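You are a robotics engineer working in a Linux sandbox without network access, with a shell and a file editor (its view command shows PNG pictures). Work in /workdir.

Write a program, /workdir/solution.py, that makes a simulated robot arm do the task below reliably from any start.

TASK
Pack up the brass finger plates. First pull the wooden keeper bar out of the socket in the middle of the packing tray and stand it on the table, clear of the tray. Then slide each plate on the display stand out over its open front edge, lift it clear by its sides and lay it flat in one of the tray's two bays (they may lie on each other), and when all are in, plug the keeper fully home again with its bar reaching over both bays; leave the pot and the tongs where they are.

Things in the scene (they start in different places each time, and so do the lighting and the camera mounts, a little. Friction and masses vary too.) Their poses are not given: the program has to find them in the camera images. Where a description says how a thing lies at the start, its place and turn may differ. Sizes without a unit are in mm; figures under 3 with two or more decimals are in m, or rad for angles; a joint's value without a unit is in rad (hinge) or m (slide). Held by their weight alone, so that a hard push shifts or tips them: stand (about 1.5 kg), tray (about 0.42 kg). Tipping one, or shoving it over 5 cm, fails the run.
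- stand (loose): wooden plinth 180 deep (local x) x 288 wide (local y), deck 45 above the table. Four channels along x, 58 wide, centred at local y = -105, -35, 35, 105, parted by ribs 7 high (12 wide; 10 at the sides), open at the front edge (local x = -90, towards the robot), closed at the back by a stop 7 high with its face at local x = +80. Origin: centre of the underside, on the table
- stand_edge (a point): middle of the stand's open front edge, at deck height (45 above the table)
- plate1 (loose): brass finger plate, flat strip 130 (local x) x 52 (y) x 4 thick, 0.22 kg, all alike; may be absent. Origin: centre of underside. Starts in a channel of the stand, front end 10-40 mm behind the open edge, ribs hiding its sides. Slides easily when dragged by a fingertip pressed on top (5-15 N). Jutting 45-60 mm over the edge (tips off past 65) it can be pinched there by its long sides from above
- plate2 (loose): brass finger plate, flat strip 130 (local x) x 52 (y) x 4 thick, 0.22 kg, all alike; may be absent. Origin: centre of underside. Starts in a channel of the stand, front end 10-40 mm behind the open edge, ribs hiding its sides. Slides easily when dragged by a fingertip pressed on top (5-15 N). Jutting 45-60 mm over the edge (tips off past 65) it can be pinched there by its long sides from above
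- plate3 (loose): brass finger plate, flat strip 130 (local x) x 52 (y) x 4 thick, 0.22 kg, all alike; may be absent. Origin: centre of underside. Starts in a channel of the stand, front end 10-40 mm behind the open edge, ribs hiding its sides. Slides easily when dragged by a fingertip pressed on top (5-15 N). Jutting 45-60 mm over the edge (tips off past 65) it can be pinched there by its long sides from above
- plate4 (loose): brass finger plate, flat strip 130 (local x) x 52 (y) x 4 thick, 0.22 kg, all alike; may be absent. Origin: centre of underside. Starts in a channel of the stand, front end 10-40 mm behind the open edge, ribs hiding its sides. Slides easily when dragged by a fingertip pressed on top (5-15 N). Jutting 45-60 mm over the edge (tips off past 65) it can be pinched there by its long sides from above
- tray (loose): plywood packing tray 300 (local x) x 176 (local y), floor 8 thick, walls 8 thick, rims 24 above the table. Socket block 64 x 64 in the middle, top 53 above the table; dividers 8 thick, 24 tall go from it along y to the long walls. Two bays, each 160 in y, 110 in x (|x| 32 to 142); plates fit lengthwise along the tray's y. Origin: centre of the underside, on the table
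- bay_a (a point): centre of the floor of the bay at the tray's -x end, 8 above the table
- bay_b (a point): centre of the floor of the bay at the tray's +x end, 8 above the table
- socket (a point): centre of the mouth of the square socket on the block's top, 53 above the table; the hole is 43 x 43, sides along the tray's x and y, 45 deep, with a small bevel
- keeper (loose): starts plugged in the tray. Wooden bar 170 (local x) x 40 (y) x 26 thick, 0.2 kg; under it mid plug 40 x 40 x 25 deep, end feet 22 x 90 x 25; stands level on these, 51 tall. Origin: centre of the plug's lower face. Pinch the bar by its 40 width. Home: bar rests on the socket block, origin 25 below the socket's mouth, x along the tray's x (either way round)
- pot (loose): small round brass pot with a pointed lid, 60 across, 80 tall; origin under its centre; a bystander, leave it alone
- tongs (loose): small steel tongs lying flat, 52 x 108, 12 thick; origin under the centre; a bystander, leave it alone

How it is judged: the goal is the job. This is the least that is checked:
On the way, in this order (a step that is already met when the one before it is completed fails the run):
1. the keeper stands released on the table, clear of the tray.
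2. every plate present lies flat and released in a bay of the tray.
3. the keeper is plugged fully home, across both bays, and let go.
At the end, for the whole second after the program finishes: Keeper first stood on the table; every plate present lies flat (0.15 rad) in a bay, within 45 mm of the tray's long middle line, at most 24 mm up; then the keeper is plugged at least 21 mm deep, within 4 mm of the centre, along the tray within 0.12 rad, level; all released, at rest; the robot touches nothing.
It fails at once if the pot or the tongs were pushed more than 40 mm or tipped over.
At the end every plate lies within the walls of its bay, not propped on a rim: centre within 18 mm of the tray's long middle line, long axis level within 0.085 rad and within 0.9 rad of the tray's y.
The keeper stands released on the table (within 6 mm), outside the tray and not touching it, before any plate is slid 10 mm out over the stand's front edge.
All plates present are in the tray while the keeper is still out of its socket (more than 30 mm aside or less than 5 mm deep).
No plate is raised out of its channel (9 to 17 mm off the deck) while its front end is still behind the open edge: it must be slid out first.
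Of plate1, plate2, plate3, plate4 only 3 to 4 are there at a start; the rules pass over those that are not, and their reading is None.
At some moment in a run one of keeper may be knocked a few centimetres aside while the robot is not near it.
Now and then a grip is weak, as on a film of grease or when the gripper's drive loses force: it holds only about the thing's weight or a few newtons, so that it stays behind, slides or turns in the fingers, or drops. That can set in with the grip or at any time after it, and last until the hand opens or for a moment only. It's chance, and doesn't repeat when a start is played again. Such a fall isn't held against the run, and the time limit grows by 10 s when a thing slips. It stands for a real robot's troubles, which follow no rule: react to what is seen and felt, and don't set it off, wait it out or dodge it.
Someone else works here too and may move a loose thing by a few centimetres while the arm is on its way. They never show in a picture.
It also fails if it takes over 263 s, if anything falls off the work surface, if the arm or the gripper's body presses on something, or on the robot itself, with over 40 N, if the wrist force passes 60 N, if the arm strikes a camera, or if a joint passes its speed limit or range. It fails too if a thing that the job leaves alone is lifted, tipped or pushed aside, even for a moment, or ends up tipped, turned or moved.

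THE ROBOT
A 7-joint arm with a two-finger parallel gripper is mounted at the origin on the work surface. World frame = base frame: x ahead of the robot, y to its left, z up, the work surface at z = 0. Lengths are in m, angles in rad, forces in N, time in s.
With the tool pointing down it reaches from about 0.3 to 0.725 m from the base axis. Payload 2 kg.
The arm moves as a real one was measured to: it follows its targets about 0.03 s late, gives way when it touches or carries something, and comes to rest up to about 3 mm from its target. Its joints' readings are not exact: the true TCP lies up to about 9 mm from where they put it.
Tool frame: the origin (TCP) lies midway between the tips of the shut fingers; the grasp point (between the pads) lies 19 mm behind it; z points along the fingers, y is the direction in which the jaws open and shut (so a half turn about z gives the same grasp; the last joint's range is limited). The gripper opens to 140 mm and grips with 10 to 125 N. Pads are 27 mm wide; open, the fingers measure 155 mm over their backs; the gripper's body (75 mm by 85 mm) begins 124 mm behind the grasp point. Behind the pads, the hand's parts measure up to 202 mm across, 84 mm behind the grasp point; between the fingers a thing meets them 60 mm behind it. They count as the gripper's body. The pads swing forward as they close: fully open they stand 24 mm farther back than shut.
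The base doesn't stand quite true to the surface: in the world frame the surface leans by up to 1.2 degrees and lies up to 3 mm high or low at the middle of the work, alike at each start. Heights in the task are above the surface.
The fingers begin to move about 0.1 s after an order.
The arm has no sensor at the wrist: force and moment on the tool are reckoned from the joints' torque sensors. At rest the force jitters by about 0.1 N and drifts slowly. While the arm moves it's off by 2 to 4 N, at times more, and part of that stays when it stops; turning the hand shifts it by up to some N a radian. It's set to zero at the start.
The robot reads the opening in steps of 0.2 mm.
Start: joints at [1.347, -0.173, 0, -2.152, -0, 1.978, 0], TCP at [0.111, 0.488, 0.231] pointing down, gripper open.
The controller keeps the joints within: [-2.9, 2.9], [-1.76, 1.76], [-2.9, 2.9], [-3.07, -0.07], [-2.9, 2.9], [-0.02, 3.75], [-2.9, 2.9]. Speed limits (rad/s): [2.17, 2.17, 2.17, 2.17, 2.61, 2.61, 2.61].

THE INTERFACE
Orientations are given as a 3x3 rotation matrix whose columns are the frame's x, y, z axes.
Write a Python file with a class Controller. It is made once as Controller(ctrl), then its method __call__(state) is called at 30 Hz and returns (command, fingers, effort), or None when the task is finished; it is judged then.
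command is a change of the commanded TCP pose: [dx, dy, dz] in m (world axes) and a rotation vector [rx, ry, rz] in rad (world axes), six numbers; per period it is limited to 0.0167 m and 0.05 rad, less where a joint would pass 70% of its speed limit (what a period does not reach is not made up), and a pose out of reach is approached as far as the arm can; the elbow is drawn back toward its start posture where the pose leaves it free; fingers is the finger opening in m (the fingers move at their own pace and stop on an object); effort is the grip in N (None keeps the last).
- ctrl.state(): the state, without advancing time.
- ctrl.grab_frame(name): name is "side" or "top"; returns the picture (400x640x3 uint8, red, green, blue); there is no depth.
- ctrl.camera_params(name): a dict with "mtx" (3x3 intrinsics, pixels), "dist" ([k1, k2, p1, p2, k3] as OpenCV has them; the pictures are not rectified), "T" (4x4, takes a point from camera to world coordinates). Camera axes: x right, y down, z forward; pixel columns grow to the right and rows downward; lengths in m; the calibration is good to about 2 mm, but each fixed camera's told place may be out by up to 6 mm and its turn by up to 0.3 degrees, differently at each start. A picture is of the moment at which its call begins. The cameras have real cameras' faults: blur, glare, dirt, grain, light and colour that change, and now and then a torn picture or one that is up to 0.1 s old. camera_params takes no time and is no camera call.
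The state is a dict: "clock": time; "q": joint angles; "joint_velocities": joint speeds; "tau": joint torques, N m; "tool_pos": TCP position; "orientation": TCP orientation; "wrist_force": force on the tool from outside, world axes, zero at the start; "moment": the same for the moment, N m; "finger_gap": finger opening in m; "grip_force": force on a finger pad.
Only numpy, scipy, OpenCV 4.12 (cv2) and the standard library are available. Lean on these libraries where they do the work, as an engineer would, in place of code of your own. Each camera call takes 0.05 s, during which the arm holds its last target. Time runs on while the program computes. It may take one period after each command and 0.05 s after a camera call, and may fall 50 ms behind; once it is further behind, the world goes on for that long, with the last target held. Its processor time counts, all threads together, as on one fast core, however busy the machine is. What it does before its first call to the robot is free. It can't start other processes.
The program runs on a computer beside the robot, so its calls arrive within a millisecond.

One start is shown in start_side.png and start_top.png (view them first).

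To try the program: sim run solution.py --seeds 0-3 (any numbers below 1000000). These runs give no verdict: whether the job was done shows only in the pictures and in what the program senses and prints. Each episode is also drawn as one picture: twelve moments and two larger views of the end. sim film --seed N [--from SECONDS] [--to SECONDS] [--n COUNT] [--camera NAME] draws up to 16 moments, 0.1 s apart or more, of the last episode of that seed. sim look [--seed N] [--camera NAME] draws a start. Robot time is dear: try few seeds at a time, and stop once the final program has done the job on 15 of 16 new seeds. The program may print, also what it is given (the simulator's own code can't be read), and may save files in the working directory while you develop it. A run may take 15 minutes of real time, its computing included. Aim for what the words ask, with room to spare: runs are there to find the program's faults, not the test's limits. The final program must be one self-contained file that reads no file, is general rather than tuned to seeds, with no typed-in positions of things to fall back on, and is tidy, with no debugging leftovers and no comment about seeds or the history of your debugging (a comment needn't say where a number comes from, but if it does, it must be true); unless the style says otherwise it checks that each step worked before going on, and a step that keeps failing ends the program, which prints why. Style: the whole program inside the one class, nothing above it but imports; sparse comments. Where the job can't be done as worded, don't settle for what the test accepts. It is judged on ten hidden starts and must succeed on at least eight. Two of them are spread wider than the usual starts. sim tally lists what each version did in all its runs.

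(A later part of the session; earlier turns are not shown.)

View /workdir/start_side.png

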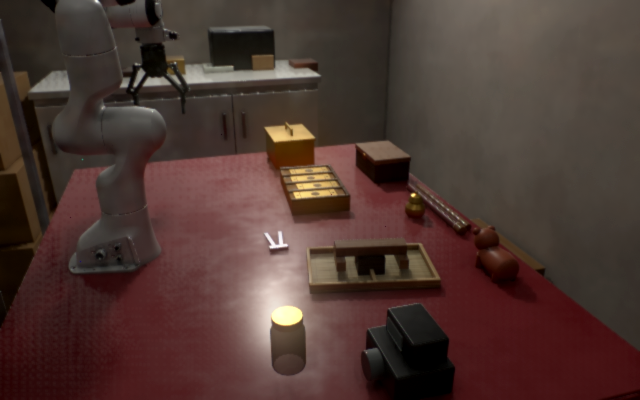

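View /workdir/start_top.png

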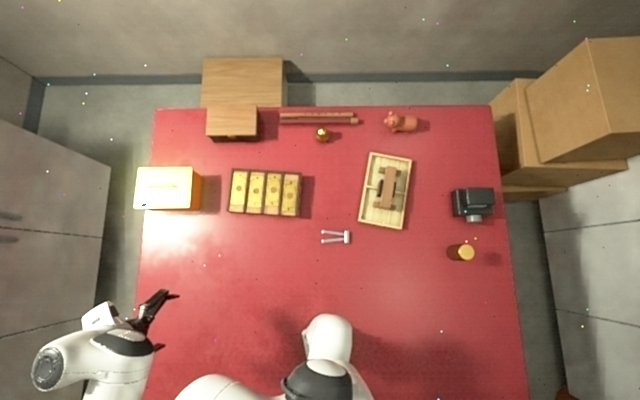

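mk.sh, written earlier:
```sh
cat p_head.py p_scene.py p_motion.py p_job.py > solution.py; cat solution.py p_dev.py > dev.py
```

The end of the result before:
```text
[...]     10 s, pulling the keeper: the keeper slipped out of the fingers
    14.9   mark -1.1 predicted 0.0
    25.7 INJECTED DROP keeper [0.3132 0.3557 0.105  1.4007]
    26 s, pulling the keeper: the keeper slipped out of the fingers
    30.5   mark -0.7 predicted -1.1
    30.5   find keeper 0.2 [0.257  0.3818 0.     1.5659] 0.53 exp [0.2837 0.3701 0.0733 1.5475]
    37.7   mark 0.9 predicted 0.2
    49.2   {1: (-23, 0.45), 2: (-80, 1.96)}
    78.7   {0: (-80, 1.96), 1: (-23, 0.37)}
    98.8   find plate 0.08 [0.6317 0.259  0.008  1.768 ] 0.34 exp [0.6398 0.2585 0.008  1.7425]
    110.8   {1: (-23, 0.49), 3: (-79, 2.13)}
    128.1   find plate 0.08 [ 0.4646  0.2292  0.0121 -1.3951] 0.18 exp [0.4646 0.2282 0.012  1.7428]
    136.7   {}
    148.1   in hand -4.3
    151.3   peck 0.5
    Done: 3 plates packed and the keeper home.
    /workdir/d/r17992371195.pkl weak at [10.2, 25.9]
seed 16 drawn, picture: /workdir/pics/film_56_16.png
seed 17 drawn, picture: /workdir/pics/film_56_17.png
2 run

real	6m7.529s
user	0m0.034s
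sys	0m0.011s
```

```bash
cd /workdir && sh mk.sh && wc solution.py && cat p_head.py p_scene.py
```

```bash
cd /workdir && cat p_motion.py
```

```bash
cd /workdir && cat p_job.py
```

View /workdir/pics/film_56_17.png

```text
  963  6201 52086 solution.py
from collections import Counter

import cv2
import numpy as np
from scipy.optimize import linprog
from scipy.spatial.transform import Rotation


class Controller:
    """Packs the finger plates: looks, does the next step, and looks again to check it."""

    # Boxes: centre x, y, half length, half width, bottom, top (mm), material.
    SHAPES = {
        "tray": [(0, 0, 150, 88, 0, 8, 0), (0, 84, 150, 4, 8, 24, 1), (0, -84, 150, 4, 8, 24, 1),
                 (146, 0, 4, 80, 8, 24, 1), (-146, 0, 4, 80, 8, 24, 1), (0, 56, 4, 24, 8, 24, 1),
                 (0, -56, 4, 24, 8, 24, 1), (0, 0, 22, 22, 8, 25, 3), (0, 27, 32, 5, 8, 53, 2),
                 (0, -27, 32, 5, 8, 53, 2), (27, 0, 5, 22, 8, 53, 2), (-27, 0, 5, 22, 8, 53, 2)],
        "keeper": [(0, 0, 20, 20, 0, 25, 0), (74, 0, 11, 45, 0, 25, 0), (-74, 0, 11, 45, 0, 25, 0),
                   (0, 0, 85, 20, 25, 51, 1)],
        "stand": [(0, 0, 90, 144, 0, 45, 0), (85, 0, 5, 144, 45, 52, 1), (-5, 139, 85, 5, 45, 52, 1),
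                  (-5, -139, 85, 5, 45, 52, 1), (-5, 70, 85, 6, 45, 52, 1), (-5, 0, 85, 6, 45, 52, 1),
                  (-5, -70, 85, 6, 45, 52, 1)],
        "plate": [(0, 0, 65, 26, 0, 4, 0), (0, 0, 11, 11, 4, 4.1, 1), (55, 0, 3, 3, 4, 4.1, 2),
                  (-55, 0, 3, 3, 4, 4.1, 2)],
    }
    FACE = {"tray": 0.024, "keeper": 0.051, "stand": 0.050, "plate": 0.004}
    WIDTH = {"keeper": 0.040, "plate": 0.052}
    GRIP_HEIGHT = {"keeper": 0.031, "plate": -0.007}
    CARRY_HEIGHT = {"keeper": 0.105, "plate": 0.070}
    HOVER_HEIGHT = 0.14
    CHANNELS = (-0.105, -0.035, 0.035, 0.105)
    DECK, EDGE, FLOOR, HOME, BAY = 0.045, -0.090, 0.008, 0.028, 0.089
    JUT, LEAST_JUT = 0.055, 0.046
    # The work surface as the arm felt it: rotation vector and height at the base. Contacts are still made by touch.
    SURFACE_LEAN, SURFACE_HEIGHT = (0.011, 0.0077, 0.0), 0.0013
    FINGER_FLEX = 5.5e-5
    CAMERAS = ("top", "side")
    MIX = np.float32([[0.3, 0.5, 0.2], [0.8, -0.8, 0], [0, 0.8, -0.8]])
    RATE = 30
    TRIES = 5

    class Setback(Exception):
        """A step went wrong; the scene is looked at again before it is retried."""

    def __init__(self, ctrl):
        cv2.setNumThreads(1)
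        self.ctrl = ctrl
        self.lean = Rotation.from_rotvec(self.SURFACE_LEAN)
        self.boxes = {k: np.array([[(x - a, y - b, z0), (x + a, y + b, z1)] for x, y, a, b, z0, z1, _ in v]) / 1000
                      for k, v in self.SHAPES.items()}
        self.outlines = {k: self.outline(k) for k in self.SHAPES}
        self.cams = {}
        for name in self.CAMERAS:
            p = ctrl.camera_params(name)
            self.cams[name] = dict(K=np.array(p["mtx"]), dist=np.array(p["dist"]), pos=self.to_surface(p["T"][:3, 3]),
                                   R=self.lean.inv().as_matrix() @ p["T"][:3, :3])
        # An earlier top picture, and the ratio of the latest to it, are treated as two more cameras.
        self.cams["before"] = self.cams["change"] = self.cams["top"]
        self.images, self.pose, self.views, self.skew = {}, {}, {}, {}
        self.table = self.grid(np.arange(-0.05, 0.85, 0.005), np.arange(-0.62, 0.62, 0.005), 0.01)
        self.clutter = None
        self.marks, self.pull = [], None
        self.plates, self.evidence = {}, {}  # by channel: the plate's centre along it, and how clearly it shows
        self.felt = set()  # channels in which a plate has been touched
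        self.laid = []  # poses of the packed plates in the tray's frame
        self.plugged, self.edge_felt = True, False
        self.seated = None  # whether the keeper has been felt to be fully home; None if not felt
        self.load = None  # kind of the thing that has been handled and not yet seen in a proper place
        self.origin = self.expected = self.grip_offset = None
        self.delivered = False
        self.stray = None  # pose and slopes of the load where it lies
        self.deck, self.tries, self.reach = self.DECK, 0, 0.0
        self.held = self.target = None
        self.opening, self.effort = 0.10, 70.0
        self.steady_force = np.zeros(3)
        self.steps = self.job()

    def __call__(self, state):
        self.state = state
        self.tilt = self.lean.inv() * Rotation.from_matrix(state["orientation"]) * Rotation.from_euler("x", np.pi)
        self.tool = np.r_[self.to_surface(state["tool_pos"]), self.tilt.as_euler("ZYX")[0]]
        self.force = np.array(state["wrist_force"])
        self.steady_force += 0.1 * (self.force - self.steady_force)
        self.span = state["finger_gap"] + self.FINGER_FLEX * state["grip_force"]
        if self.target is None:
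            self.target = self.tool.copy()
        command = next(self.steps, None)
        if command is None:
            return None
        return self.lean.apply(command.reshape(2, 3)).ravel(), self.opening, self.effort

    # Geometry. A pose is x, y, z, yaw in a frame that lies in the work surface.

    def to_surface(self, p):
        return self.lean.inv().apply(np.array(p) - [0, 0, self.SURFACE_HEIGHT])

    @staticmethod
    def turn(yaw):
        c, s = np.cos(yaw), np.sin(yaw)
        return np.array([[c, -s, 0], [s, c, 0], [0, 0, 1]])

    def placed(self, pose, points):
        return np.asarray(points) @ self.turn(pose[3]).T + pose[:3]

    def local(self, pose, points):
        return (np.asarray(points) - pose[:3]) @ self.turn(pose[3])

    def compose(self, frame, pose):
        return np.r_[self.placed(frame, pose[:3]), frame[3] + pose[3]]

    def relative(self, frame, pose):
        return np.r_[self.local(frame, pose[:3]), self.wrap(pose[3] - frame[3])]

    @staticmethod
    def wrap(angle):
        """The smallest angle that is the same but for half turns."""
        return (angle + np.pi / 2) % np.pi - np.pi / 2

    def facing(self, pose):
        """The same pose, turned by half turns to suit the wrist."""
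        azimuth = np.arctan2(pose[1], pose[0])
        return np.r_[pose[:3], azimuth + self.wrap(pose[3] - azimuth)]

    @staticmethod
    def grid(xs, ys, z=0.0):
        return np.stack(np.meshgrid(xs, ys, [z], indexing="ij"), -1)[:, :, 0]

    def height_of(self, things, points):
        """Height of the highest of some things over each point."""
        height = np.zeros(points.shape[:-1])
        for kind, pose in things:
            p = self.local(pose, points)[..., None, :2]
            boxes = self.boxes[kind]
            inside = ((p >= boxes[:, 0, :2]) & (p <= boxes[:, 1, :2])).all(-1)
            height = np.maximum(height, (inside * (boxes[:, 1, 2] + pose[2])).max(-1))
        return height

    def come_to_rest(self, kind, pose, things):
        """Height, and slopes along its x and y, at which a thing would lie on the others."""
        points = np.vstack([self.grid(*np.linspace(lo[:2] + 0.002, hi[:2] - 0.002, 25).T, lo[2]).reshape(-1, 3)
                            for lo, hi in self.boxes[kind] if hi[2] - lo[2] > 0.001])
        floor = self.height_of(things, self.placed(pose, points)) - points[:, 2]
        plane = linprog([1, 0, 0], -np.c_[np.ones(len(points)), points[:, :2]], -floor, bounds=(None, None)).x
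        return plane[0], plane[1:]

    # Vision

    def outline(self, kind):
        """Points x, y and direction along the edges of a thing's upper face."""
        rows = []
        for box in self.boxes[kind][abs(self.boxes[kind][:, 1, 2] - self.FACE[kind]) < 0.006]:
            for axis in (0, 1):
                for t in np.arange(box[0, axis] + 0.002, box[1, axis], 0.004) if np.ptp(box[:, axis]) > 0.03 else ():
                    rows += [(s, t, np.pi / 2) if axis else (t, s, 0) for s in box[:, 1 - axis]]
        return np.array(rows)

    def project(self, cam, points):
        c = self.cams[cam]
        p = (points - c["pos"]) @ c["R"]
        return p[..., :2] / p[..., 2:] * np.diag(c["K"])[:2] + c["K"][:2, 2]

    def photograph(self, frames, cams=CAMERAS):
        """Keeps the mean of some frames, as brightness, redness and yellowness."""
        for cam in cams:
            image = np.mean([self.ctrl.grab_frame(cam) for _ in range(frames)], axis=0, dtype=np.float32)
            if self.cams[cam]["dist"].any():
                image = cv2.undistort(image, self.cams[cam]["K"], self.cams[cam]["dist"])
            self.images[cam] = cv2.transform(image, self.MIX)

    def plan_view(self, cam, points):
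        uv = self.project(cam, points).astype(np.float32)
        return cv2.remap(self.images[cam], uv, None, cv2.INTER_CUBIC, borderMode=cv2.BORDER_REPLICATE)

    @staticmethod
    def edge_field(view, slack=0.7):
        """Direction of the edges as a doubled angle, nearly independent of their contrast."""
        gx, gy = np.gradient(cv2.GaussianBlur(view, None, 0.5), axis=(0, 1))
        xx, yy, xy = (gx * gx).sum(2), (gy * gy).sum(2), (gx * gy).sum(2)
        norm = 0.5 * (xx + yy) + 0.5 * cv2.GaussianBlur(xx + yy, None, 2.0) + 2.0
        return cv2.GaussianBlur(np.dstack([yy - xx, -2 * xy]) / norm[..., None], None, slack, sigmaY=0.7)

    def search(self, kind, centre, reach, yaws, cams=CAMERAS, count=1):
        """Poses at which the outline of a thing's upper face best matches the edge directions in plan view."""
        step = 0.005
        points, angles = self.outlines[kind][:, :2], self.outlines[kind][:, 2]
        half = int(np.linalg.norm(points, axis=1).max() / step) + 2
        xs, ys = (c + step * np.arange(-n, n + 1) for c, n in zip(centre, (np.array(reach) / step).astype(int) + half))
        plane = self.grid(xs, ys, centre[2] + self.FACE[kind])
        field = sum(self.edge_field(self.plan_view(cam, plane), 0.7 if cam == cams[0] else 2.0) for cam in cams)
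        scores = []
        for yaw in yaws:
            cell = np.rint(points @ self.turn(yaw)[:2, :2].T / step).astype(int) + half
            angle = 2 * (yaw + angles)
            template = np.zeros((2 * half + 1, 2 * half + 1, 2), np.float32)
            np.add.at(template, (cell[:, 0], cell[:, 1]), np.c_[np.cos(angle), np.sin(angle)] / len(cell))
            scores.append(cv2.matchTemplate(field, template, cv2.TM_CCORR))
        scores = np.array(scores)
        found = []
        for _ in range(count):
            k, i, j = np.unravel_index(scores.argmax(), scores.shape)
            found.append(np.array([xs[i + half], ys[j + half], centre[2], yaws[k]]))
            scores[max(k - 4, 0):k + 5, max(i - 4, 0):i + 5, max(j - 4, 0):j + 5] = -1
        return found

    def render(self, cam, things, corner, size):
        """Share of each pixel of a window covered by each kind of face, and the thing that each belongs to."""
        zoom, faces, labels = 4, [], {}
        for n, (kind, pose) in enumerate(things):
            eye = self.local(pose, self.cams[cam]["pos"])
            for box, shape in zip(self.boxes[kind], self.SHAPES[kind]):
                corners = np.stack(np.meshgrid(*box.T, indexing="ij"), -1)
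                uv = self.project(cam, self.placed(pose, corners))
                uv = np.rint(((uv - corner + 0.5) * zoom - 0.5) * 16).astype(np.int32)
                distance = np.linalg.norm(box.mean(0)[:2] - eye[:2])
                for axis in range(3) if np.ptp(box[:, 2]) > 0.001 else (2,):
                    if not box[0, axis] < eye[axis] < box[1, axis]:
                        quad = uv.take(int(eye[axis] > box[1, axis]), axis).reshape(4, 2)[[0, 1, 3, 2]]
                        order = (round(pose[2] + box[1, 2], 5), axis == 2, -distance)
                        faces.append((order, labels.setdefault((n, shape[6], axis), len(labels) + 1), quad))
        canvas = np.zeros((size[1] * zoom, size[0] * zoom), np.uint8)
        for _, label, quad in sorted(faces, key=lambda f: f[0]):
            cv2.fillConvexPoly(canvas, quad, label, cv2.LINE_8, 4)
        cover = [cv2.resize(cv2.compare(canvas, k, cv2.CMP_EQ), size, interpolation=cv2.INTER_AREA)
                 for k in labels.values()]
        return np.dstack(cover) / np.float32(255), np.array([key[0] for key in labels])

    @staticmethod
    def detail(image):
        return cv2.GaussianBlur(image, None, 0.6) - cv2.GaussianBlur(image, None, 3.0)

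    @staticmethod
    def paint(A, b):
        """Robust fit of face colours: the colours, what they leave unexplained, and a weight for each pixel."""
        weight = np.ones((len(b), 1), np.float32)
        for _ in range(2):
            colours = np.linalg.solve(A.T @ (weight * A) + 0.01 * np.eye(A.shape[1], dtype=np.float32), A.T @ (weight * b))
            error = b - A @ colours
            square = (error ** 2).sum(1, keepdims=True)
            noise = np.median(square) + 0.2
            weight = 1 / (1 + square / (6 * noise))
        return colours, error, weight / noise

    def fit(self, cam, moving, still=(), scan=3, rounds=5):
        """Moves some things as one until their rendering, among the still ones, matches the picture.

        Face colours are free and only fine detail is compared, so lighting and glare matter little. The first round
        scans whole pixels. Returns the first thing's pose and the share of otherwise unexplained detail it explains.
        """
        moving = [(kind, pose.copy()) for kind, pose in moving]
        kind, pose = moving[0]
        still = [t for t in still if np.linalg.norm((t[1] - pose)[:2]) < 0.26]
        c, image = self.cams[cam], self.images[cam]
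        hull = np.stack(np.meshgrid(*np.c_[self.boxes[kind].min((0, 1)), self.boxes[kind].max((0, 1))]), -1)
        uv = self.project(cam, self.placed(pose, hull.reshape(-1, 3)))
        limit = np.array(image.shape[1::-1])
        lo = np.clip(uv.min(0) - 8 - scan, 0, limit - 8).astype(int)
        hi = np.clip(uv.max(0) + 9 + scan, 8, limit).astype(int)
        pixels = np.dstack(np.meshgrid(np.arange(lo[0], hi[0]), np.arange(lo[1], hi[1])))
        rays = np.dstack([(pixels - c["K"][:2, 2]) / np.diag(c["K"])[:2], np.ones(pixels.shape[:2])]) @ c["R"].T
        ground = c["pos"] + rays * (pose[2] + self.FACE[kind] - c["pos"][2]) / rays[..., 2:]
        flows = [(self.project(cam, ground + 1e-3 * d) - pixels) * 1e3
                 for d in (*np.eye(3)[:2], np.cross([0, 0, 1], ground - pose[:3]))]

        def draw(things):
            cover, owner = self.render(cam, things, lo, tuple(hi - lo))
            return cover, self.detail(cv2.GaussianBlur(cover, None, 0.8)), owner

        picture = unexplained = self.detail(image[lo[1]:hi[1], lo[0]:hi[0]])
        if still:
            without = draw(still)[1]
            unexplained = self.paint(without.reshape(-1, without.shape[2]), picture.reshape(-1, 3))[1].reshape(picture.shape)
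        for n in range(rounds):
            cover, basis, owner = draw(moving + still)
            own = owner < len(moving)
            near = cv2.dilate((cover[..., own].sum(2) > 0.1).astype(np.uint8), np.ones((7, 7))) > 0
            if not near.any():
                return pose, 0.0
            if n == 0 and scan:
                A = basis[near][:, own]
                solver = np.linalg.solve(np.linalg.cholesky(A.T @ A + 0.01 * np.eye(own.sum(), dtype=np.float32)), A.T)
< truncated lines 282-289 >
...           gv, gu = np.gradient(basis @ colours, axis=(0, 1))
                J = np.stack([-(gu[near] * f[near, :1] + gv[near] * f[near, 1:]) for f in flows], -1)
                Jw = (J * weight[..., None]).reshape(-1, 3)
                d = 1.2 * np.linalg.solve(Jw.T @ J.reshape(-1, 3) + np.diag([1e4, 1e4, 1e2]), Jw.T @ error.ravel())
            pivot = pose[:3].copy()
            for _, p in moving:
                p[:3] = pivot + self.turn(d[2]) @ (p[:3] - pivot) + [d[0], d[1], 0]
                p[3] += d[2]
        rest = self.paint(without[near], picture[near])[1] if still else picture[near]
        return pose, 1 - np.linalg.norm(error, axis=1).sum() / (np.linalg.norm(rest, axis=1).sum() + 1e-6)

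    # The scene

    def assembly(self, kind, pose):
        """A thing and what it carries, as far as that is known."""
        things = [(kind, pose)]
        if kind == "stand":
            things += [("plate", np.r_[self.placed(pose, [x, self.CHANNELS[n], self.DECK]), pose[3]])
                       for n, x in self.plates.items()]
        if kind == "tray":
            things += [("plate", self.compose(pose, p)) for p in self.laid]
            things += [("keeper", pose + [0, 0, self.HOME, 0])] * self.plugged
        return things

    def scene(self):
        return [thing for kind, pose in self.pose.items() for thing in self.assembly(kind, pose)]

    def fit_assembly(self, cam, kind, pose, scan=3, rounds=5):
        return self.fit(cam, self.assembly(kind, pose), (), scan, rounds)

    def skew_at(self, cam, pose):
        """Where a camera sees a thing, less where the top camera does."""
        if cam == "top" or not self.skew:
            return np.zeros(4)
        places, skews = zip(*sorted(self.skew.items()))
        return np.array([np.interp(pose[1], places, s) for s in np.transpose(skews)])

    def best_fit(self, kind, guesses, cams=CAMERAS, scan=3):
        tries = [{cam: self.fit_assembly(cam, kind, g + self.skew_at(cam, g), scan, 4) for cam in cams} for g in guesses]
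        return max(tries, key=lambda views: sum(q for _, q in views.values()))

    def fuse(self, views):
        trust = {"top": np.ones(4), "side": np.array([1, 0.1, 1, 1])}
        return np.average([p - self.skew_at(cam, p) for cam, (p, _) in views.items()], axis=0,
                          weights=[trust[cam] * max(q, 0.01) ** 4 for cam, (_, q) in views.items()])

    def survey(self):
        self.photograph(3)
        for kind in ("tray", "stand"):
            guesses = self.search(kind, (0.53, 0, 0), (0.22, 0.48), np.arange(-1.55, 1.56, 0.06), count=4)
            self.views[kind] = self.best_fit(kind, guesses, scan=5)
        for n in range(len(self.CHANNELS)):
            self.plates[n], self.evidence[n] = self.read_channel(n, -0.019)
        self.remember()
        for kind, views in self.views.items():
            views.update({cam: self.fit_assembly(cam, kind, p) for cam, (p, _) in views.items()})
        for views in self.views.values():
            (top, top_quality), (side, side_quality) = views["top"], views["side"]
            if min(top_quality, side_quality) > 0.2 and np.linalg.norm(side - top) < 0.05:
                self.skew[top[1]] = side - top
        self.pose = {kind: self.fuse(views) for kind, views in self.views.items()}
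        return all(max(q for _, q in views.values()) > 0.3 for views in self.views.values())

    def track(self, kind, cams=CAMERAS):
        """Updates a thing's pose from the latest pictures. From the side alone: false if it has moved or is unclear."""
        old, before = self.pose[kind], self.views[kind]
        views = {cam: self.fit_assembly(cam, kind, before[cam][0], 3, 4) for cam in cams}

        def score(v):
            return sum(v[cam][1] for cam in cams)

        if score(views) < 0.8 * score(before):
            guesses = self.search(kind, old, (0.08, 0.08), old[3] + np.arange(-0.6, 0.61, 0.06), cams, 3)
            views = max(views, self.best_fit(kind, guesses, cams), key=score)
        if cams == self.CAMERAS:
            self.views[kind], self.pose[kind] = views, self.fuse(views)
            return True
        change = views["side"][0] - before["side"][0]
        if score(views) < 0.5 * score(before):
            return False
        if np.linalg.norm(change * [1, 0.6, 0, 0.08]) < 0.004:
            return True
        self.pose[kind] = old + change
        self.views[kind] = {cam: (p + change, q) for cam, (p, q) in before.items()}
        return False

    def channel_evidence(self, n, centres, cams=CAMERAS):
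        """How much better a plate at each centre explains the colours along a channel than an empty one."""
        xs = np.arange(-0.165 if centres[0] < -0.02 else -0.083, 0.058, 0.001)

        def band(middle, half):
            return 0.5 * (np.tanh((xs - middle + half) / 0.004) - np.tanh((xs - middle - half) / 0.004))

        total = 0
        for cam in cams:
            stand = self.views["stand"][cam][0]
            ys = self.CHANNELS[n] + np.arange(-0.008, 0.009, 0.002)
            profile = self.plan_view(cam, self.placed(stand, self.grid(xs, ys, self.DECK + 0.004))).mean(1) * [0.7, 1, 1]
            eye = self.local(stand, self.cams[cam]["pos"])
            slant = (self.EDGE - eye[0]) / eye[2]
            edge, foot = self.EDGE - 0.004 * slant, self.EDGE - 0.049 * max(slant, 0.1)
            deck, table = band(edge + 0.2, 0.2), band(foot - 0.2, 0.2)
            plain = np.c_[np.ones_like(xs), deck, deck * xs, table, table * xs, table * xs ** 2]
            bases = [np.c_[plain * (1 - band(c, 0.065))[:, None], band(c, 0.065)[:, None] * np.vander(xs - c, 3),
                           band(c, 0.012), band(c - 0.055, 0.002) + band(c + 0.055, 0.002)] for c in centres]
            errors = []
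            for A in (np.c_[plain, deck * xs ** 2], *bases):
                A = A / (np.linalg.norm(A, axis=0) + 1e-2)
                colours = np.linalg.solve(A.T @ A + 1e-5 * np.eye(A.shape[1]), A.T @ profile)
                errors.append(np.linalg.norm(profile - A @ colours, axis=1).mean() + 0.7)
            total = total + np.log(errors[0] / np.array(errors[1:]))
        return total

    def read_channel(self, n, foremost=-0.095):
        centres = np.arange(foremost, 0.0165, 0.001)
        evidence = self.channel_evidence(n, centres)
        return centres[evidence.argmax()], evidence.max()

    def jut(self, n):
        return self.EDGE + 0.065 - self.plates[n]

    def remember(self):
        """Keeps the latest pictures as the scene in good order: the top view, and a map of what is not bare table."""
        self.images["before"] = self.images["top"]
        self.clutter = 0
        for cam, share in (("top", 1.0), ("side", 0.08)):
            view = cv2.GaussianBlur(cv2.medianBlur(self.plan_view(cam, self.table), 3), None, 1.0)
            slope = np.linalg.norm(np.gradient(view, axis=(0, 1)), axis=(0, 3))
            self.clutter = self.clutter + share * np.clip(slope / (2 * np.median(slope) + 1.5) - 1, 0, 1)

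    def free_spot(self, kind, yaws):
        """A clear place for a thing, near the tray, in view while the arm is swung aside, and with a clear way there."""
        tray, table = self.pose["tray"], self.table

        def within(pose, half):
            return (abs(self.local(pose, table)[..., :2]) < half).all(2)

        foreign = self.clutter * ~within(tray, [0.17, 0.11])
        if kind == "keeper" and self.origin is not None:
            foreign *= ~within(self.origin, [0.105, 0.065])
        taken = foreign + 4.0 * ((self.height_of(self.scene(), table) > 0) | within(tray, [0.165, 0.10]))
        taken += 2.0 * within(self.compose(self.pose["stand"], [-0.13, 0, 0, 0]), [0.05, 0.15])
        x, y, radius = table[..., 0], table[..., 1] * np.sign(tray[1]), np.linalg.norm(table, axis=2)
        allowed = (radius > 0.34) & (radius < 0.66) & (x > 0.14) & (y > 0.15 * (kind == "keeper")) & (y < 0.42)
        way = [((tray[:3] + t * (table - tray[:3]) - table[0, 0]) / 0.005).astype(int) for t in (0.4, 0.6, 0.8)]
        costs = []
        for yaw in yaws:
            around = self.grid(*[0.005 * np.arange(-36, 37)] * 2) @ self.turn(yaw)
            gap = np.linalg.norm(np.maximum(abs(around) - self.boxes[kind].max((0, 1)), 0), axis=2)
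            there, passing = (cv2.filter2D(m, -1, np.clip(1 - gap / 0.08, 0, 1) ** 2) for m in (taken, foreign))
            cost = there + 0.5 * np.max([passing[w[..., 0], w[..., 1]] for w in way], axis=0)
            costs.append(np.where(allowed, cost + 80 * np.linalg.norm(table - tray[:3], axis=2), np.inf))
        k, i, j = np.unravel_index(np.argmin(costs), np.shape(costs))
        return self.facing(np.r_[table[i, j, :2], 0, yaws[k]])

    def appearance(self, kind, pose):
        """How well the latest and the earlier top picture show a thing at a pose."""
        return [self.fit(cam, [(kind, pose)], self.scene(), 0, 1)[1] for cam in ("top", "before")]

    def find_load(self, reach):
        """The likeliest pose of the load near where it was let go or lost, and a score for it."""
        kind, things, eye = self.load, self.scene(), self.cams["top"]["pos"]
        now, before = (cv2.transform(self.images[cam], np.linalg.inv(self.MIX)) + 20 for cam in ("top", "before"))
        change = cv2.transform(150 * np.log(now / before), self.MIX)
        self.images["change"] = change - np.median(change[::4, ::4], axis=(0, 1))

        def rested(pose):
            for _ in range(2):
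                z, _ = self.come_to_rest(kind, pose, [t for t in things if t[0] != "keeper"])
                face = pose[:3] + [0, 0, self.FACE[kind]]
                pose = pose + [*((eye - face) * (z - pose[2]) / (eye[2] - face[2])), 0]
            return pose

        def judged(guess):
            if kind == "keeper":
                return self.fit("top", [(kind, rested(guess))], things, 2, 6)
            pose, clarity = self.fit("change", [(kind, rested(guess))], (), 2)
            patch = self.placed(pose, self.grid(np.linspace(-0.06, 0.06, 15), np.linspace(-0.02, 0.02, 5)))
            contrast = np.linalg.norm(self.plan_view("change", patch), axis=2).mean()
            shown, shown_before = self.appearance(kind, pose)
            return pose, (clarity + np.clip(2 * (shown - shown_before), -1, 0.2) + max(shown, 0)) * min(contrast / 20, 1)

        centre, yaws = np.r_[self.expected[:2], 0.015], np.arange(-1.55, 1.56, 0.08)
        guesses = [self.expected, *self.search(kind, centre, (reach, reach), yaws, ("change",), 5)]
        best = max(map(judged, guesses + [self.origin] * (kind == "keeper")), key=lambda f: f[1])
        if not self.delivered:
            along = [judged(self.compose(best[0], [x, 0, 0, 0])) for x in (-0.032, -0.016, 0.016, 0.032)]
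            best = max(best, *along, key=lambda f: f[1])
        return rested(best[0]), best[1]

    def locate_load(self):
        clear = 0.2 if self.load == "keeper" else 0.6 if self.delivered else 0.4
        pose, score = self.find_load(0.08 if self.delivered else 0.2)
        if score > clear:
            return pose
        if self.delivered:
            return self.expected
        # A plate that stayed where it was, or fell squarely on another, hardly changes the picture.
        for place in (self.origin, *(p for kind, p in self.assembly("tray", self.pose["tray"]) if kind == self.load)):
            shown, shown_before = self.appearance(self.load, place)
            if np.linalg.norm((place - self.expected)[:2]) < 0.04 and shown > shown_before - 0.12:
                return place
        if score < 0.5 * clear:
            raise self.Setback(f"the {self.load} is nowhere to be seen")
        return pose

    def keeper_is_home(self):
        """The side camera must see the keeper in the socket, and the top camera must not see it beside it."""
        seen = {}
        for cam, (tray, _) in self.views["tray"].items():
            home = tray + [0, 0, self.HOME, 0]
            pose, quality = self.fit(cam, [("keeper", home)], self.assembly("tray", tray), 4)
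            seen[cam] = self.relative(home, pose), quality
        (top, top_quality), (side, side_quality) = seen["top"], seen["side"]
        return (side_quality > 0.15 and np.linalg.norm(side * [1, 0.5, 0, 0.05]) < 0.006
                and (top_quality < 0.15 or abs(top[1]) < 0.007))

    def account(self):
        """Books the load as plugged, standing, packed or back in a channel; or else as lying astray."""
        kind, self.stray = self.load, None
        if kind == "keeper" and self.seated is not False and self.keeper_is_home():
            self.plugged, self.load = True, None
            return
        pose = self.facing(self.locate_load())
        pose[2], slope = self.come_to_rest(kind, pose, [t for t in self.scene() if t[0] != "keeper"])
        flat = np.linalg.norm(slope) < 0.05
        corners = self.placed(pose, self.grid(*self.boxes[kind][0, :, :2].T).reshape(-1, 3))
        in_tray, on_stand = abs(self.local(self.pose["tray"], corners)), self.relative(self.pose["stand"], pose)
        n = int(np.argmin(abs(np.array(self.CHANNELS) - on_stand[1])))
        around = self.placed(pose, self.grid(np.linspace(-0.105, 0.105, 22), np.linspace(-0.065, 0.065, 14)))
        if kind == "keeper" and not self.height_of(self.scene(), around).any():
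            self.views[kind] = self.best_fit(kind, [pose])
            self.pose[kind] = self.fuse(self.views[kind])
        elif (kind == "plate" and flat and pose[2] < 0.022 and (in_tray[:, 0] > 0.031).all()
              and (in_tray[:, :2] < [0.143, 0.078]).all()):
            self.laid.append(self.relative(self.pose["tray"], pose))
        elif (kind == "plate" and n not in self.plates and abs(on_stand[1] - self.CHANNELS[n]) < 0.007
              and abs(on_stand[3]) < 0.1 and -0.09 < on_stand[0] < 0.02):
            self.plates[n], self.evidence[n] = self.read_channel(n)
            self.felt.add(n)
        else:
            self.stray = pose, slope
            return
        self.load = None

    def mark(self, tool, seen, doubt, axis=1):
        """Notes the arm's offset from the cameras along a tool axis. A pinch tells it across the jaws."""
        way = self.turn(tool[3])[:2, axis]
        self.marks.append((seen[:2].copy(), way, way @ (tool - seen)[:2], doubt))

    def aim(self, pose, point, yaw=0.0):
        """Tool pose for a point of a seen thing. The offset is fitted as a shift and a small turn, near marks first."""
        goal = np.r_[self.placed(pose, point), pose[3] + yaw]
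        rows = list(np.eye(3, 4) / 0.012)
        for place, way, offset, doubt in self.marks:
            dx, dy = place - goal[:2]
            rows.append(np.r_[way, way @ [-dy, dx], offset] / np.hypot(doubt, 0.006 * np.hypot(dx, dy)))
        rows = np.array(rows)
        goal[:2] += np.linalg.lstsq(rows[:, :3], rows[:, 3], rcond=None)[0][:2]
        return goal
```

```text

    # Motion

    def step(self, change=(0, 0, 0, 0), level=(0, 0)):
        self.target = self.target + change
        yield np.r_[change[:3], level, change[3]].astype(float)
        if self.held:
            self.expected = self.compose(self.tool, self.grip_offset)
            if abs(self.span - self.held) > 0.005:
                self.held = None
                raise self.Setback(f"the {self.load} slipped out of the fingers")

    def wait(self, seconds):
        for _ in range(round(seconds * self.RATE)):
            yield from self.step()

    def move(self, goal, speed=0.4, arc=False, guard=12):
        """Smooth move of the commanded pose, straight or round the base; stops if something is in the way."""
        ends = np.array([self.target, goal])
        length, swing = np.linalg.norm(ends[1, :3] - ends[0, :3]), 0
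        if arc:
            ends[:, :2] = np.c_[np.hypot(ends[:, 0], ends[:, 1]), np.arctan2(ends[:, 1], ends[:, 0])]
            swing = ends[1, 1] - ends[0, 1]
        spin = ends[1, 3] - ends[0, 3]
        turning = max(abs(swing), abs(spin), abs(swing - spin) / 1.4) / 1.1
        n = int(self.RATE * max(1.7 * max(length / speed, turning), 3.0 * np.sqrt(length), 0.15))
        t = np.arange(1, n + 1) / n
        path = ends[0] + np.outer(t ** 3 * (10 - 15 * t + 6 * t * t), ends[1] - ends[0])
        if arc:
            path[:, :2] = path[:, :1] * np.c_[np.cos(path[:, 1]), np.sin(path[:, 1])]
        for pose in path:
            yield from self.step(pose - self.target)
            if np.linalg.norm(self.force - self.steady_force) > guard or np.linalg.norm(self.force) > 35:
                raise self.Setback("the hand met something on its way")

    def settle(self, goal):
        """Takes out what the free arm still lacks of a goal, and any tilt of the hand."""
        yield from self.wait(0.2)
        level = (Rotation.from_euler("z", self.tool[3]) * self.tilt.inv()).as_rotvec()[:2]
        self.target = self.tool.copy()
        change = goal - self.target
        n = 4 + int(max(np.linalg.norm(change[:3]) / 0.003, abs(change[3]) / 0.01, np.linalg.norm(level) / 0.01))
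        for _ in range(n):
            yield from self.step(change / n, level / n)

    def rise(self, z, speed=0.3):
        if self.target[2] < z:
            yield from self.move(np.r_[self.target[:2], z, self.target[3]], speed, guard=25)

    def travel(self, goal, z):
        """Brings the hand to height z over a goal."""
        above = np.r_[goal[:2], z, goal[3]]
        yield from self.rise(min(z, self.HOVER_HEIGHT))
        inner = min(np.hypot(*self.target[:2]), np.hypot(*goal[:2]))
        arc = np.hypot(*(self.target + goal)[:2] / 2) < min(inner, 0.36)
        yield from self.move(above, 0.25 if self.held else 0.42, arc, 8 if self.held else 12)
        yield from self.settle(above)

    def probe(self, way, distance, speed, press, lag):
        """Creeps along a direction; true if the hand or its load is stopped by a force, or lags and stands still."""
        rest, pressed, progress = self.steady_force @ way, 0, []
        n = max(int(distance / speed * self.RATE), 1)
        for _ in range(n):
            yield from self.step(np.r_[way * max(distance, 0) / n, 0])
            progress.append(self.tool[:3] @ way)
            pressed = pressed + 1 if rest - self.force @ way > press else 0
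            stalled = len(progress) > 8 and np.ptp(progress[-4:]) < 0.03 * speed
            if pressed > 1 or (stalled and self.target[:3] @ way - progress[-1] > lag):
                return True
            if not self.held and self.state["grip_force"] > 1.0:
                return True
        return False

    def lower(self, z, speed=0.025, press=6.0):
        return self.probe(np.array([0, 0, -1.0]), self.target[2] - z, speed, press, 0.003 + press / 2500)

    def drop_to(self, z, speed=0.15):
        yield from self.move(np.r_[self.target[:2], z, self.target[3]], speed)
        yield from self.wait(0.1)

    def relax(self):
        """Lets the commanded pose follow where a fixed thing has drawn the hand."""
        yield from self.move(np.r_[self.tool[:2], self.target[2], self.tool[3]], guard=40)
        yield from self.wait(0.1)

    def grasp(self, kind, pose):
        """Shuts slowly on a thing seen at a pose, giving way to the finger that touches first, then grips."""
        self.load, self.origin, self.expected, self.delivered = kind, pose, pose, False
        self.seated = None
        x, y, _ = self.turn(self.tool[3]).T
        self.effort, self.opening = 20.0, self.state["finger_gap"]
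        rest = x @ self.state["moment"]
        while self.opening > self.WIDTH[kind] - 0.012 and self.state["grip_force"] < 8:
            self.opening -= 0.0013
            push = x @ self.state["moment"] - rest
            if self.state["grip_force"] < 0.05:
                rest, push = rest + 0.1 * push, 0
            yield from self.step(np.r_[y * np.clip(push * 0.004, -0.0008, 0.0008), 0])
        self.opening, self.effort = 0.0, 70.0
        yield from self.wait(0.4)
        if abs(self.span - self.WIDTH[kind]) > 0.006:
            raise self.Setback(f"the fingers shut to {self.span * 1000:.0f} mm, which is not the {kind}'s width")
        if self.state["grip_force"] < 0.5 * self.effort:
            raise self.Setback("the grip is weak")
        self.held, self.grip_offset = self.span, self.relative(self.tool, pose)
        yield from self.relax()

    def release(self, clearance):
        """Takes the load off the arm, opens slowly, and rises clear."""
        self.held = None
        yield from self.move(self.tool - [0, 0, 0.0003, 0], guard=40)
        self.opening, opening = self.state["finger_gap"], self.span + clearance
        while self.opening < opening:
            self.opening += 0.002
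            yield from self.step()
        yield from self.wait(0.25)
        yield from self.rise(self.HOVER_HEIGHT)
```

```text

    # The job

    def look(self):
        """Swings the arm out of both cameras' view and finds everything again."""
        azimuth = np.copysign(1.0, self.pose["stand"][1])
        yield from self.travel(np.array([0.37 * np.cos(azimuth), 0.37 * np.sin(azimuth), 0, 0.3 * azimuth]), 0.34)
        self.photograph(2)
        for kind in self.pose:
            self.track(kind)
        for n in self.plates:
            self.plates[n], self.evidence[n] = self.read_channel(n)
        if self.pull:
            # The pinch may nudge the tray, so it is compared with the tray as seen now, unless that has been moved.
            (tool, tray), self.pull = self.pull, None
            nudged = np.linalg.norm((self.pose["tray"] - tray)[:2]) < 0.012
            self.mark(tool, *((self.pose["tray"], 0.001) if nudged else (tray, 0.005)))
        if self.load:
            self.account()
        if not self.load and all(self.evidence[n] > 1.2 for n in self.felt & set(self.plates)):
            self.remember()

    def approach(self, kind, point, z=HOVER_HEIGHT, yaw=0.0):
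        """Hovers over a point of a thing, following the thing if it is moved meanwhile."""
        for n in range(4):
            goal, pose = self.aim(self.pose[kind], point, yaw), self.pose[kind]
            yield from self.travel(goal, z)
            self.photograph(1, ("side",))
            if self.track(kind, ("side",)) or (n and np.array_equal(pose, self.pose[kind])):
                return goal
            if not self.held:
                yield from self.look()
        raise self.Setback(f"the {kind} keeps moving")

    def approach_plate(self, n, x, z):
        goal = yield from self.approach("stand", [x, self.CHANNELS[n], z])
        centres = np.r_[np.arange(-0.095, 0.0165, 0.001), self.plates[n]]
        evidence = self.channel_evidence(n, centres, ("side",))
        moved = evidence.max() > evidence[-1] + 0.35 and abs(centres[evidence.argmax()] - centres[-1]) > 0.008
        if moved and self.evidence[n] > 1 and not self.tries:
            raise self.Setback("the plate has been moved")
        return goal

    def straddle(self, goal, margin):
        """Lowers the open fingers on both sides of a thing."""
        yield from self.drop_to(goal[2] + margin)
        if (yield from self.lower(goal[2], 0.04)):
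            raise self.Setback("the fingers landed on something")

    def touch_down(self, z, droop):
        """Lowers the load until it rests; one that hangs aslant is let swing level in a light grip."""
        if not (yield from self.lower(z - 0.014)):
            raise self.Setback(f"nothing was felt under the {self.load}")
        if droop > 0.003 and self.tool[2] > z + 0.003:
            self.effort = 10.0
            yield from self.wait(0.2)
            yield from self.lower(z - 0.014)

    def put_aside(self, droop=0.0):
        """Sets the load on a clear part of the table; droop allows for its hanging aslant."""
        # The keeper is turned across the tray, so that its two pinches give both parts of the arm's offset.
        turns = np.array([0.5] if self.load == "keeper" else [0, 0.25, 0.5, 0.75]) * np.pi
        spot = self.free_spot(self.load, self.pose["tray"][3] + turns)
        carry, rest = self.CARRY_HEIGHT[self.load] + droop, max(self.GRIP_HEIGHT[self.load], 0)
        yield from self.rise(carry, 0.07)
        yield from self.travel(self.aim(spot, [-self.reach, 0, 0]), carry)
        yield from self.drop_to(rest + droop + 0.014)
        yield from self.touch_down(min(rest, 0.008), droop)
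        self.expected, self.delivered, tool = spot, True, self.tool.copy()
        yield from self.release(0.04)
        return tool

    def stand_keeper(self, droop=0.0):
        tool = yield from self.put_aside(droop)
        yield from self.look()
        if "keeper" in self.pose and np.linalg.norm((self.pose["keeper"] - self.expected)[:2]) < 0.022:
            self.mark(tool, self.pose["keeper"], 0.001)

    def unplug(self):
        self.opening, self.reach = 0.10, 0.0
        goal = yield from self.approach("tray", [0, 0, self.HOME + self.GRIP_HEIGHT["keeper"]])
        yield from self.straddle(goal, 0.028)
        tray, self.plugged = self.pose["tray"], False
        yield from self.grasp("keeper", tray + [0, 0, self.HOME, 0])
        self.pull = self.tool.copy(), tray
        yield from self.stand_keeper()

    def feel_edge(self, n):
        """Touches the stand's front face with the side of the shut fingers, to learn where its edge is."""
        self.opening, contact = 0.0, np.array([self.EDGE - 0.0135, self.CHANNELS[n], 0.028])
        goal = yield from self.approach("stand", contact - [0.022, 0, 0])
        yield from self.drop_to(0.06)
        if (yield from self.lower(goal[2], 0.04)):
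            raise self.Setback("the fingers landed on something")
        yield from self.wait(0.2)
        start = self.target.copy()
        if not (yield from self.probe(self.turn(goal[3])[:, 0], 0.042, 0.015, 6.0, 0.004)):
            raise self.Setback("the stand was not felt")
        self.mark(self.tool, self.compose(self.pose["stand"], [*contact, 0]), 0.001, axis=0)
        self.edge_felt = True
        yield from self.move(start, guard=25)

    def slide(self, n):
        self.opening = 0.0
        goal = yield from self.approach_plate(n, self.plates[n] + 0.03, self.deck + 0.004)
        yield from self.drop_to(goal[2] + 0.012)
        rest = self.force[2]
        touched = yield from self.lower(goal[2] - 0.01, 0.018)
        yield from self.wait(0.15)
        if not touched or (self.felt and self.tool[2] > goal[2] + 0.002):
            raise self.Setback("the fingertips did not land in the channel")
        if self.felt and self.tool[2] < goal[2] - 0.002:
            del self.plates[n]
            if n in self.felt:
                self.load, self.delivered = "plate", False
                self.origin = self.expected = self.compose(self.pose["stand"], [-0.16, self.CHANNELS[n], 0, 0])
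            yield from self.look()
            return
        self.felt.add(n)
        self.deck, start, out = self.tool[2] - 0.004, self.tool.copy(), -self.turn(goal[3])[:, 0]
        for k in range(6 * self.RATE):
            left = self.JUT - self.jut(n) - out @ (self.tool - start)[:3]
            if left < 0.001:
                break
            speed = 0 if k < 10 else np.clip(3 * left, 0.008, 0.04)
            press = np.clip((self.force[2] - rest - 9 - self.tries) * 5e-5, -3e-4, 3e-4)
            yield from self.step(np.r_[out[:2] * speed / self.RATE, press, 0])
            if out @ (self.target - self.tool)[:3] > 0.025:
                raise self.Setback("the plate will not slide")
        self.plates[n] -= out @ (self.tool - start)[:3]
        yield from self.relax()
        yield from self.rise(self.tool[2] + 0.01, 0.05)
        yield from self.look()

    def stow(self, n):
        self.opening = 0.085
        pinch = min(self.plates[n] - 0.036, self.EDGE - 0.022) - 0.003 * self.tries
        self.reach = self.plates[n] - pinch
        goal = yield from self.approach_plate(n, pinch, self.deck + self.GRIP_HEIGHT["plate"])
        yield from self.straddle(goal, 0.016)
        plate = self.compose(self.pose["stand"], [self.plates.pop(n), self.CHANNELS[n], self.DECK, 0])
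        yield from self.grasp("plate", plate)
        self.mark(self.tool, self.compose(plate, [-self.reach, 0, 0, 0]), 0.003)
        yield from self.lay()

    def lay(self, droop=0.0):
        """Lays the held plate in the emptier bay; a plate lying askew, or a bay hard to reach, counts for more."""
        tray, carry = self.pose["tray"], self.CARRY_HEIGHT["plate"] + droop

        def burden(x):
            there = [p for p in self.laid if p[0] * x > 0]
            askew = any(abs(p[0] - x) > 0.012 or abs(p[3]) < 1.35 for p in there)
            return len(there) + 3 * askew + 4 * (np.linalg.norm(self.placed(tray, [x, 0, 0])) > 0.77)

        x, side = min((-self.BAY, self.BAY), key=burden), np.sign(tray[1])
        yield from self.rise(carry, 0.07)
        if x > 0 and self.local(tray, self.tool[:3])[0] < 0:
            yield from self.travel(self.aim(tray, [0, -side * self.reach, 0], side * np.pi / 2), carry)
        goal = yield from self.approach("tray", [x, -side * self.reach, self.FLOOR], carry, side * np.pi / 2)
        stack = self.FLOOR + 0.004 * sum(p[0] * x > 0 for p in self.laid)
        yield from self.drop_to(0.034 + droop)
        yield from self.touch_down(self.FLOOR, droop)
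        if self.tool[2] > stack + 0.006:
            raise self.Setback("the plate caught on the tray")
        self.expected, self.delivered = self.compose(self.pose["tray"], [x, 0, stack, np.pi / 2]), True
        yield from self.release(0.014)
        yield from self.look()

    def retrieve(self):
        """Picks up the load from where it fell, at the place where the fingers can go deepest beside it."""
        kind, (pose, slope) = self.load, self.stray
        half = self.WIDTH[kind] / 2
        self.opening = 2 * half + (0.04 if kind == "keeper" else 0.022)
        across = np.linspace(half, self.opening / 2 + 0.01, 8)

        def room(x):
            """For each finger: how far it can go below the load's edge."""
            return [pose[2] + slope @ [x, side * half] - self.height_of(self.scene(), self.placed(
                pose, self.grid(x + np.linspace(-0.017, 0.017, 9), side * across))).max() for side in (-1, 1)]

        x = 0.0 if kind == "keeper" else min(np.linspace(-0.052, 0.052, 27), key=lambda x: (
            0.05 * abs(x - 0.03 * np.sin(2 * self.tries)) - min(*room(x), 0.005)))
        underside = pose[2] + slope[0] * x
        if kind == "keeper":
            # Off the table it is pinched by bar and plug together, which rolls it upright.
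            depth = max(self.GRIP_HEIGHT[kind] - underside, 0.006)
        else:
            depth = -np.clip(min(room(x)), 0, 0.005) - 0.002
        goal = self.aim(pose, [x, 0, slope[0] * x - abs(slope[1]) * half + depth])
        yield from self.travel(goal, self.HOVER_HEIGHT)
        yield from self.drop_to(underside + self.FACE[kind] + 0.014)
        if (yield from self.lower(goal[2] - 0.007 * (goal[2] < 0.02))):
            if self.tool[2] > underside + self.FACE[kind] - 0.002:
                raise self.Setback("the fingers landed on something")
            # The fingertips swing forward as they shut.
            yield from self.move(self.tool + [0, 0, 0.003, 0], guard=40)
        self.reach = -x
        yield from self.grasp(kind, pose)
        droop = abs(slope) @ [0.1, 0.045]
        if kind == "keeper":
            yield from self.stand_keeper(droop)
        elif droop > 0.022:
            yield from self.put_aside(droop)
            yield from self.look()
        else:
            yield from self.lay(droop)

    def keeper_in_hand(self, goal, grip):
        """How far along its bar the held keeper is from the socket, as the side camera sees both."""
        tray, along = self.views["tray"]["side"][0], self.turn(goal[3])[:, 0]
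        fits = [self.fit("side", [("keeper", tray + [*(shift * along[:2]), self.tool[2] - grip, 0])],
                         self.assembly("tray", tray), 4, 6) for shift in (0, -0.02, 0.02)]
        seen, quality = max(fits, key=lambda f: f[1])
        ray = tray[:2] - self.cams["side"]["pos"][:2]
        return np.linalg.solve(np.c_[along[:2], ray], (seen - tray)[:2])[0] if quality > 0.15 else 0.0

    def plug(self):
        self.opening, self.reach, carry = 0.085, 0.0, self.CARRY_HEIGHT["keeper"]
        goal = yield from self.approach("keeper", [0, 0, self.GRIP_HEIGHT["keeper"]])
        yield from self.straddle(goal, 0.028)
        yield from self.grasp("keeper", self.pose.pop("keeper"))
        grip = self.tool[2]
        yield from self.rise(carry, 0.1)
        goal = yield from self.approach("tray", [0, 0, self.HOME + grip], carry)
        along = self.turn(goal[3])[:2, 0]
        goal[:2] += along * (along @ (self.tool - goal)[:2] - self.keeper_in_hand(goal, grip))
        # The arm creeps sideways as it starts down; that is measured just over the socket and taken out.
        yield from self.move(goal + [0, 0, 0.040, 0], 0.1)
        yield from self.lower(goal[2] + 0.031)
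        goal[:2] += (goal - self.tool)[:2]
        # The plug is offered at points on a widening spiral until it goes in.
        for k in range(20):
            above = goal + [*(0.0023 * np.sqrt(k) * self.turn(2.4 * k)[:2, 0]), 0.030, 0]
            yield from self.move(above, 0.1, guard=25)
            yield from self.lower(goal[2] - 0.008, 0.025, 9.0)
            if self.tool[2] < goal[2] + 0.003:
                break
            yield from self.move(self.tool * [1, 1, 0, 1] + [0, 0, above[2], 0], 0.1, guard=25)
        else:
            raise self.Setback("the plug does not find the socket")
        if abs(self.tool[2] - goal[2]) < 0.002 and self.state["grip_force"] > 0.5 * self.effort:
            self.seated = True
        yield from self.release(0.04)
        yield from self.look()

    def press_home(self):
        """Presses on the bar with the fingertips and feels whether it is at its proper height."""
        self.opening = 0.0
        goal = yield from self.approach("tray", [0, 0, self.HOME + self.FACE["keeper"]])
        yield from self.drop_to(goal[2] + 0.04)
        yield from self.lower(goal[2] - 0.008)
        yield from self.move(self.tool - [0, 0, 0.003, 0], guard=25)
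        yield from self.wait(0.3)
        self.seated = bool(abs(self.tool[2] - goal[2]) < 0.0025)
        if not self.seated:
            self.load, self.plugged, self.delivered = "keeper", False, False
            self.origin = self.expected = self.pose["tray"] + [0, 0, self.HOME, 0]
        yield from self.look()

    def back_off(self):
        yield from self.put_aside(0.03) if self.held else self.release(0.014)
        yield from self.look()

    def next_step(self):
        if self.load:
            return f"picking up the {self.load}", self.retrieve()
        if self.plugged:
            if self.plates:
                return "pulling the keeper", self.unplug()
            return None if self.seated else ("pressing the keeper home", self.press_home())
        if not self.plates:
            return "plugging the keeper", self.plug()
        n = max(self.plates, key=lambda n: (self.jut(n) > 0 and n in self.felt, self.evidence[n]))
        if not self.edge_felt:
            return "feeling for the stand", self.feel_edge(n)
        if self.jut(n) < self.LEAST_JUT or n not in self.felt:
            return f"sliding out the plate in channel {n + 1}", self.slide(n)
        return f"packing the plate from channel {n + 1}", self.stow(n)

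    def job(self):
        if not self.survey():
            print("Stopped: the tray and the stand cannot be made out.")
            return
        yield from self.settle(self.tool)
        attempts, trouble = Counter(), None
        while step := ("backing off", self.back_off()) if trouble else self.next_step():
            name, action = step
            self.tries = attempts[name, len(self.laid)]
            attempts[name, len(self.laid)] += 1
            if self.tries >= self.TRIES * (2 if trouble else 1):
                print(f"Stopped: {name} keeps failing.")
                return
            try:
                yield from action
                trouble = None
            except self.Setback as setback:
                trouble = setback
                print(f"{self.state['clock']:.0f} s, {name}: {setback}")
        print(f"Done: {len(self.laid)} plates packed and the keeper home.")
```

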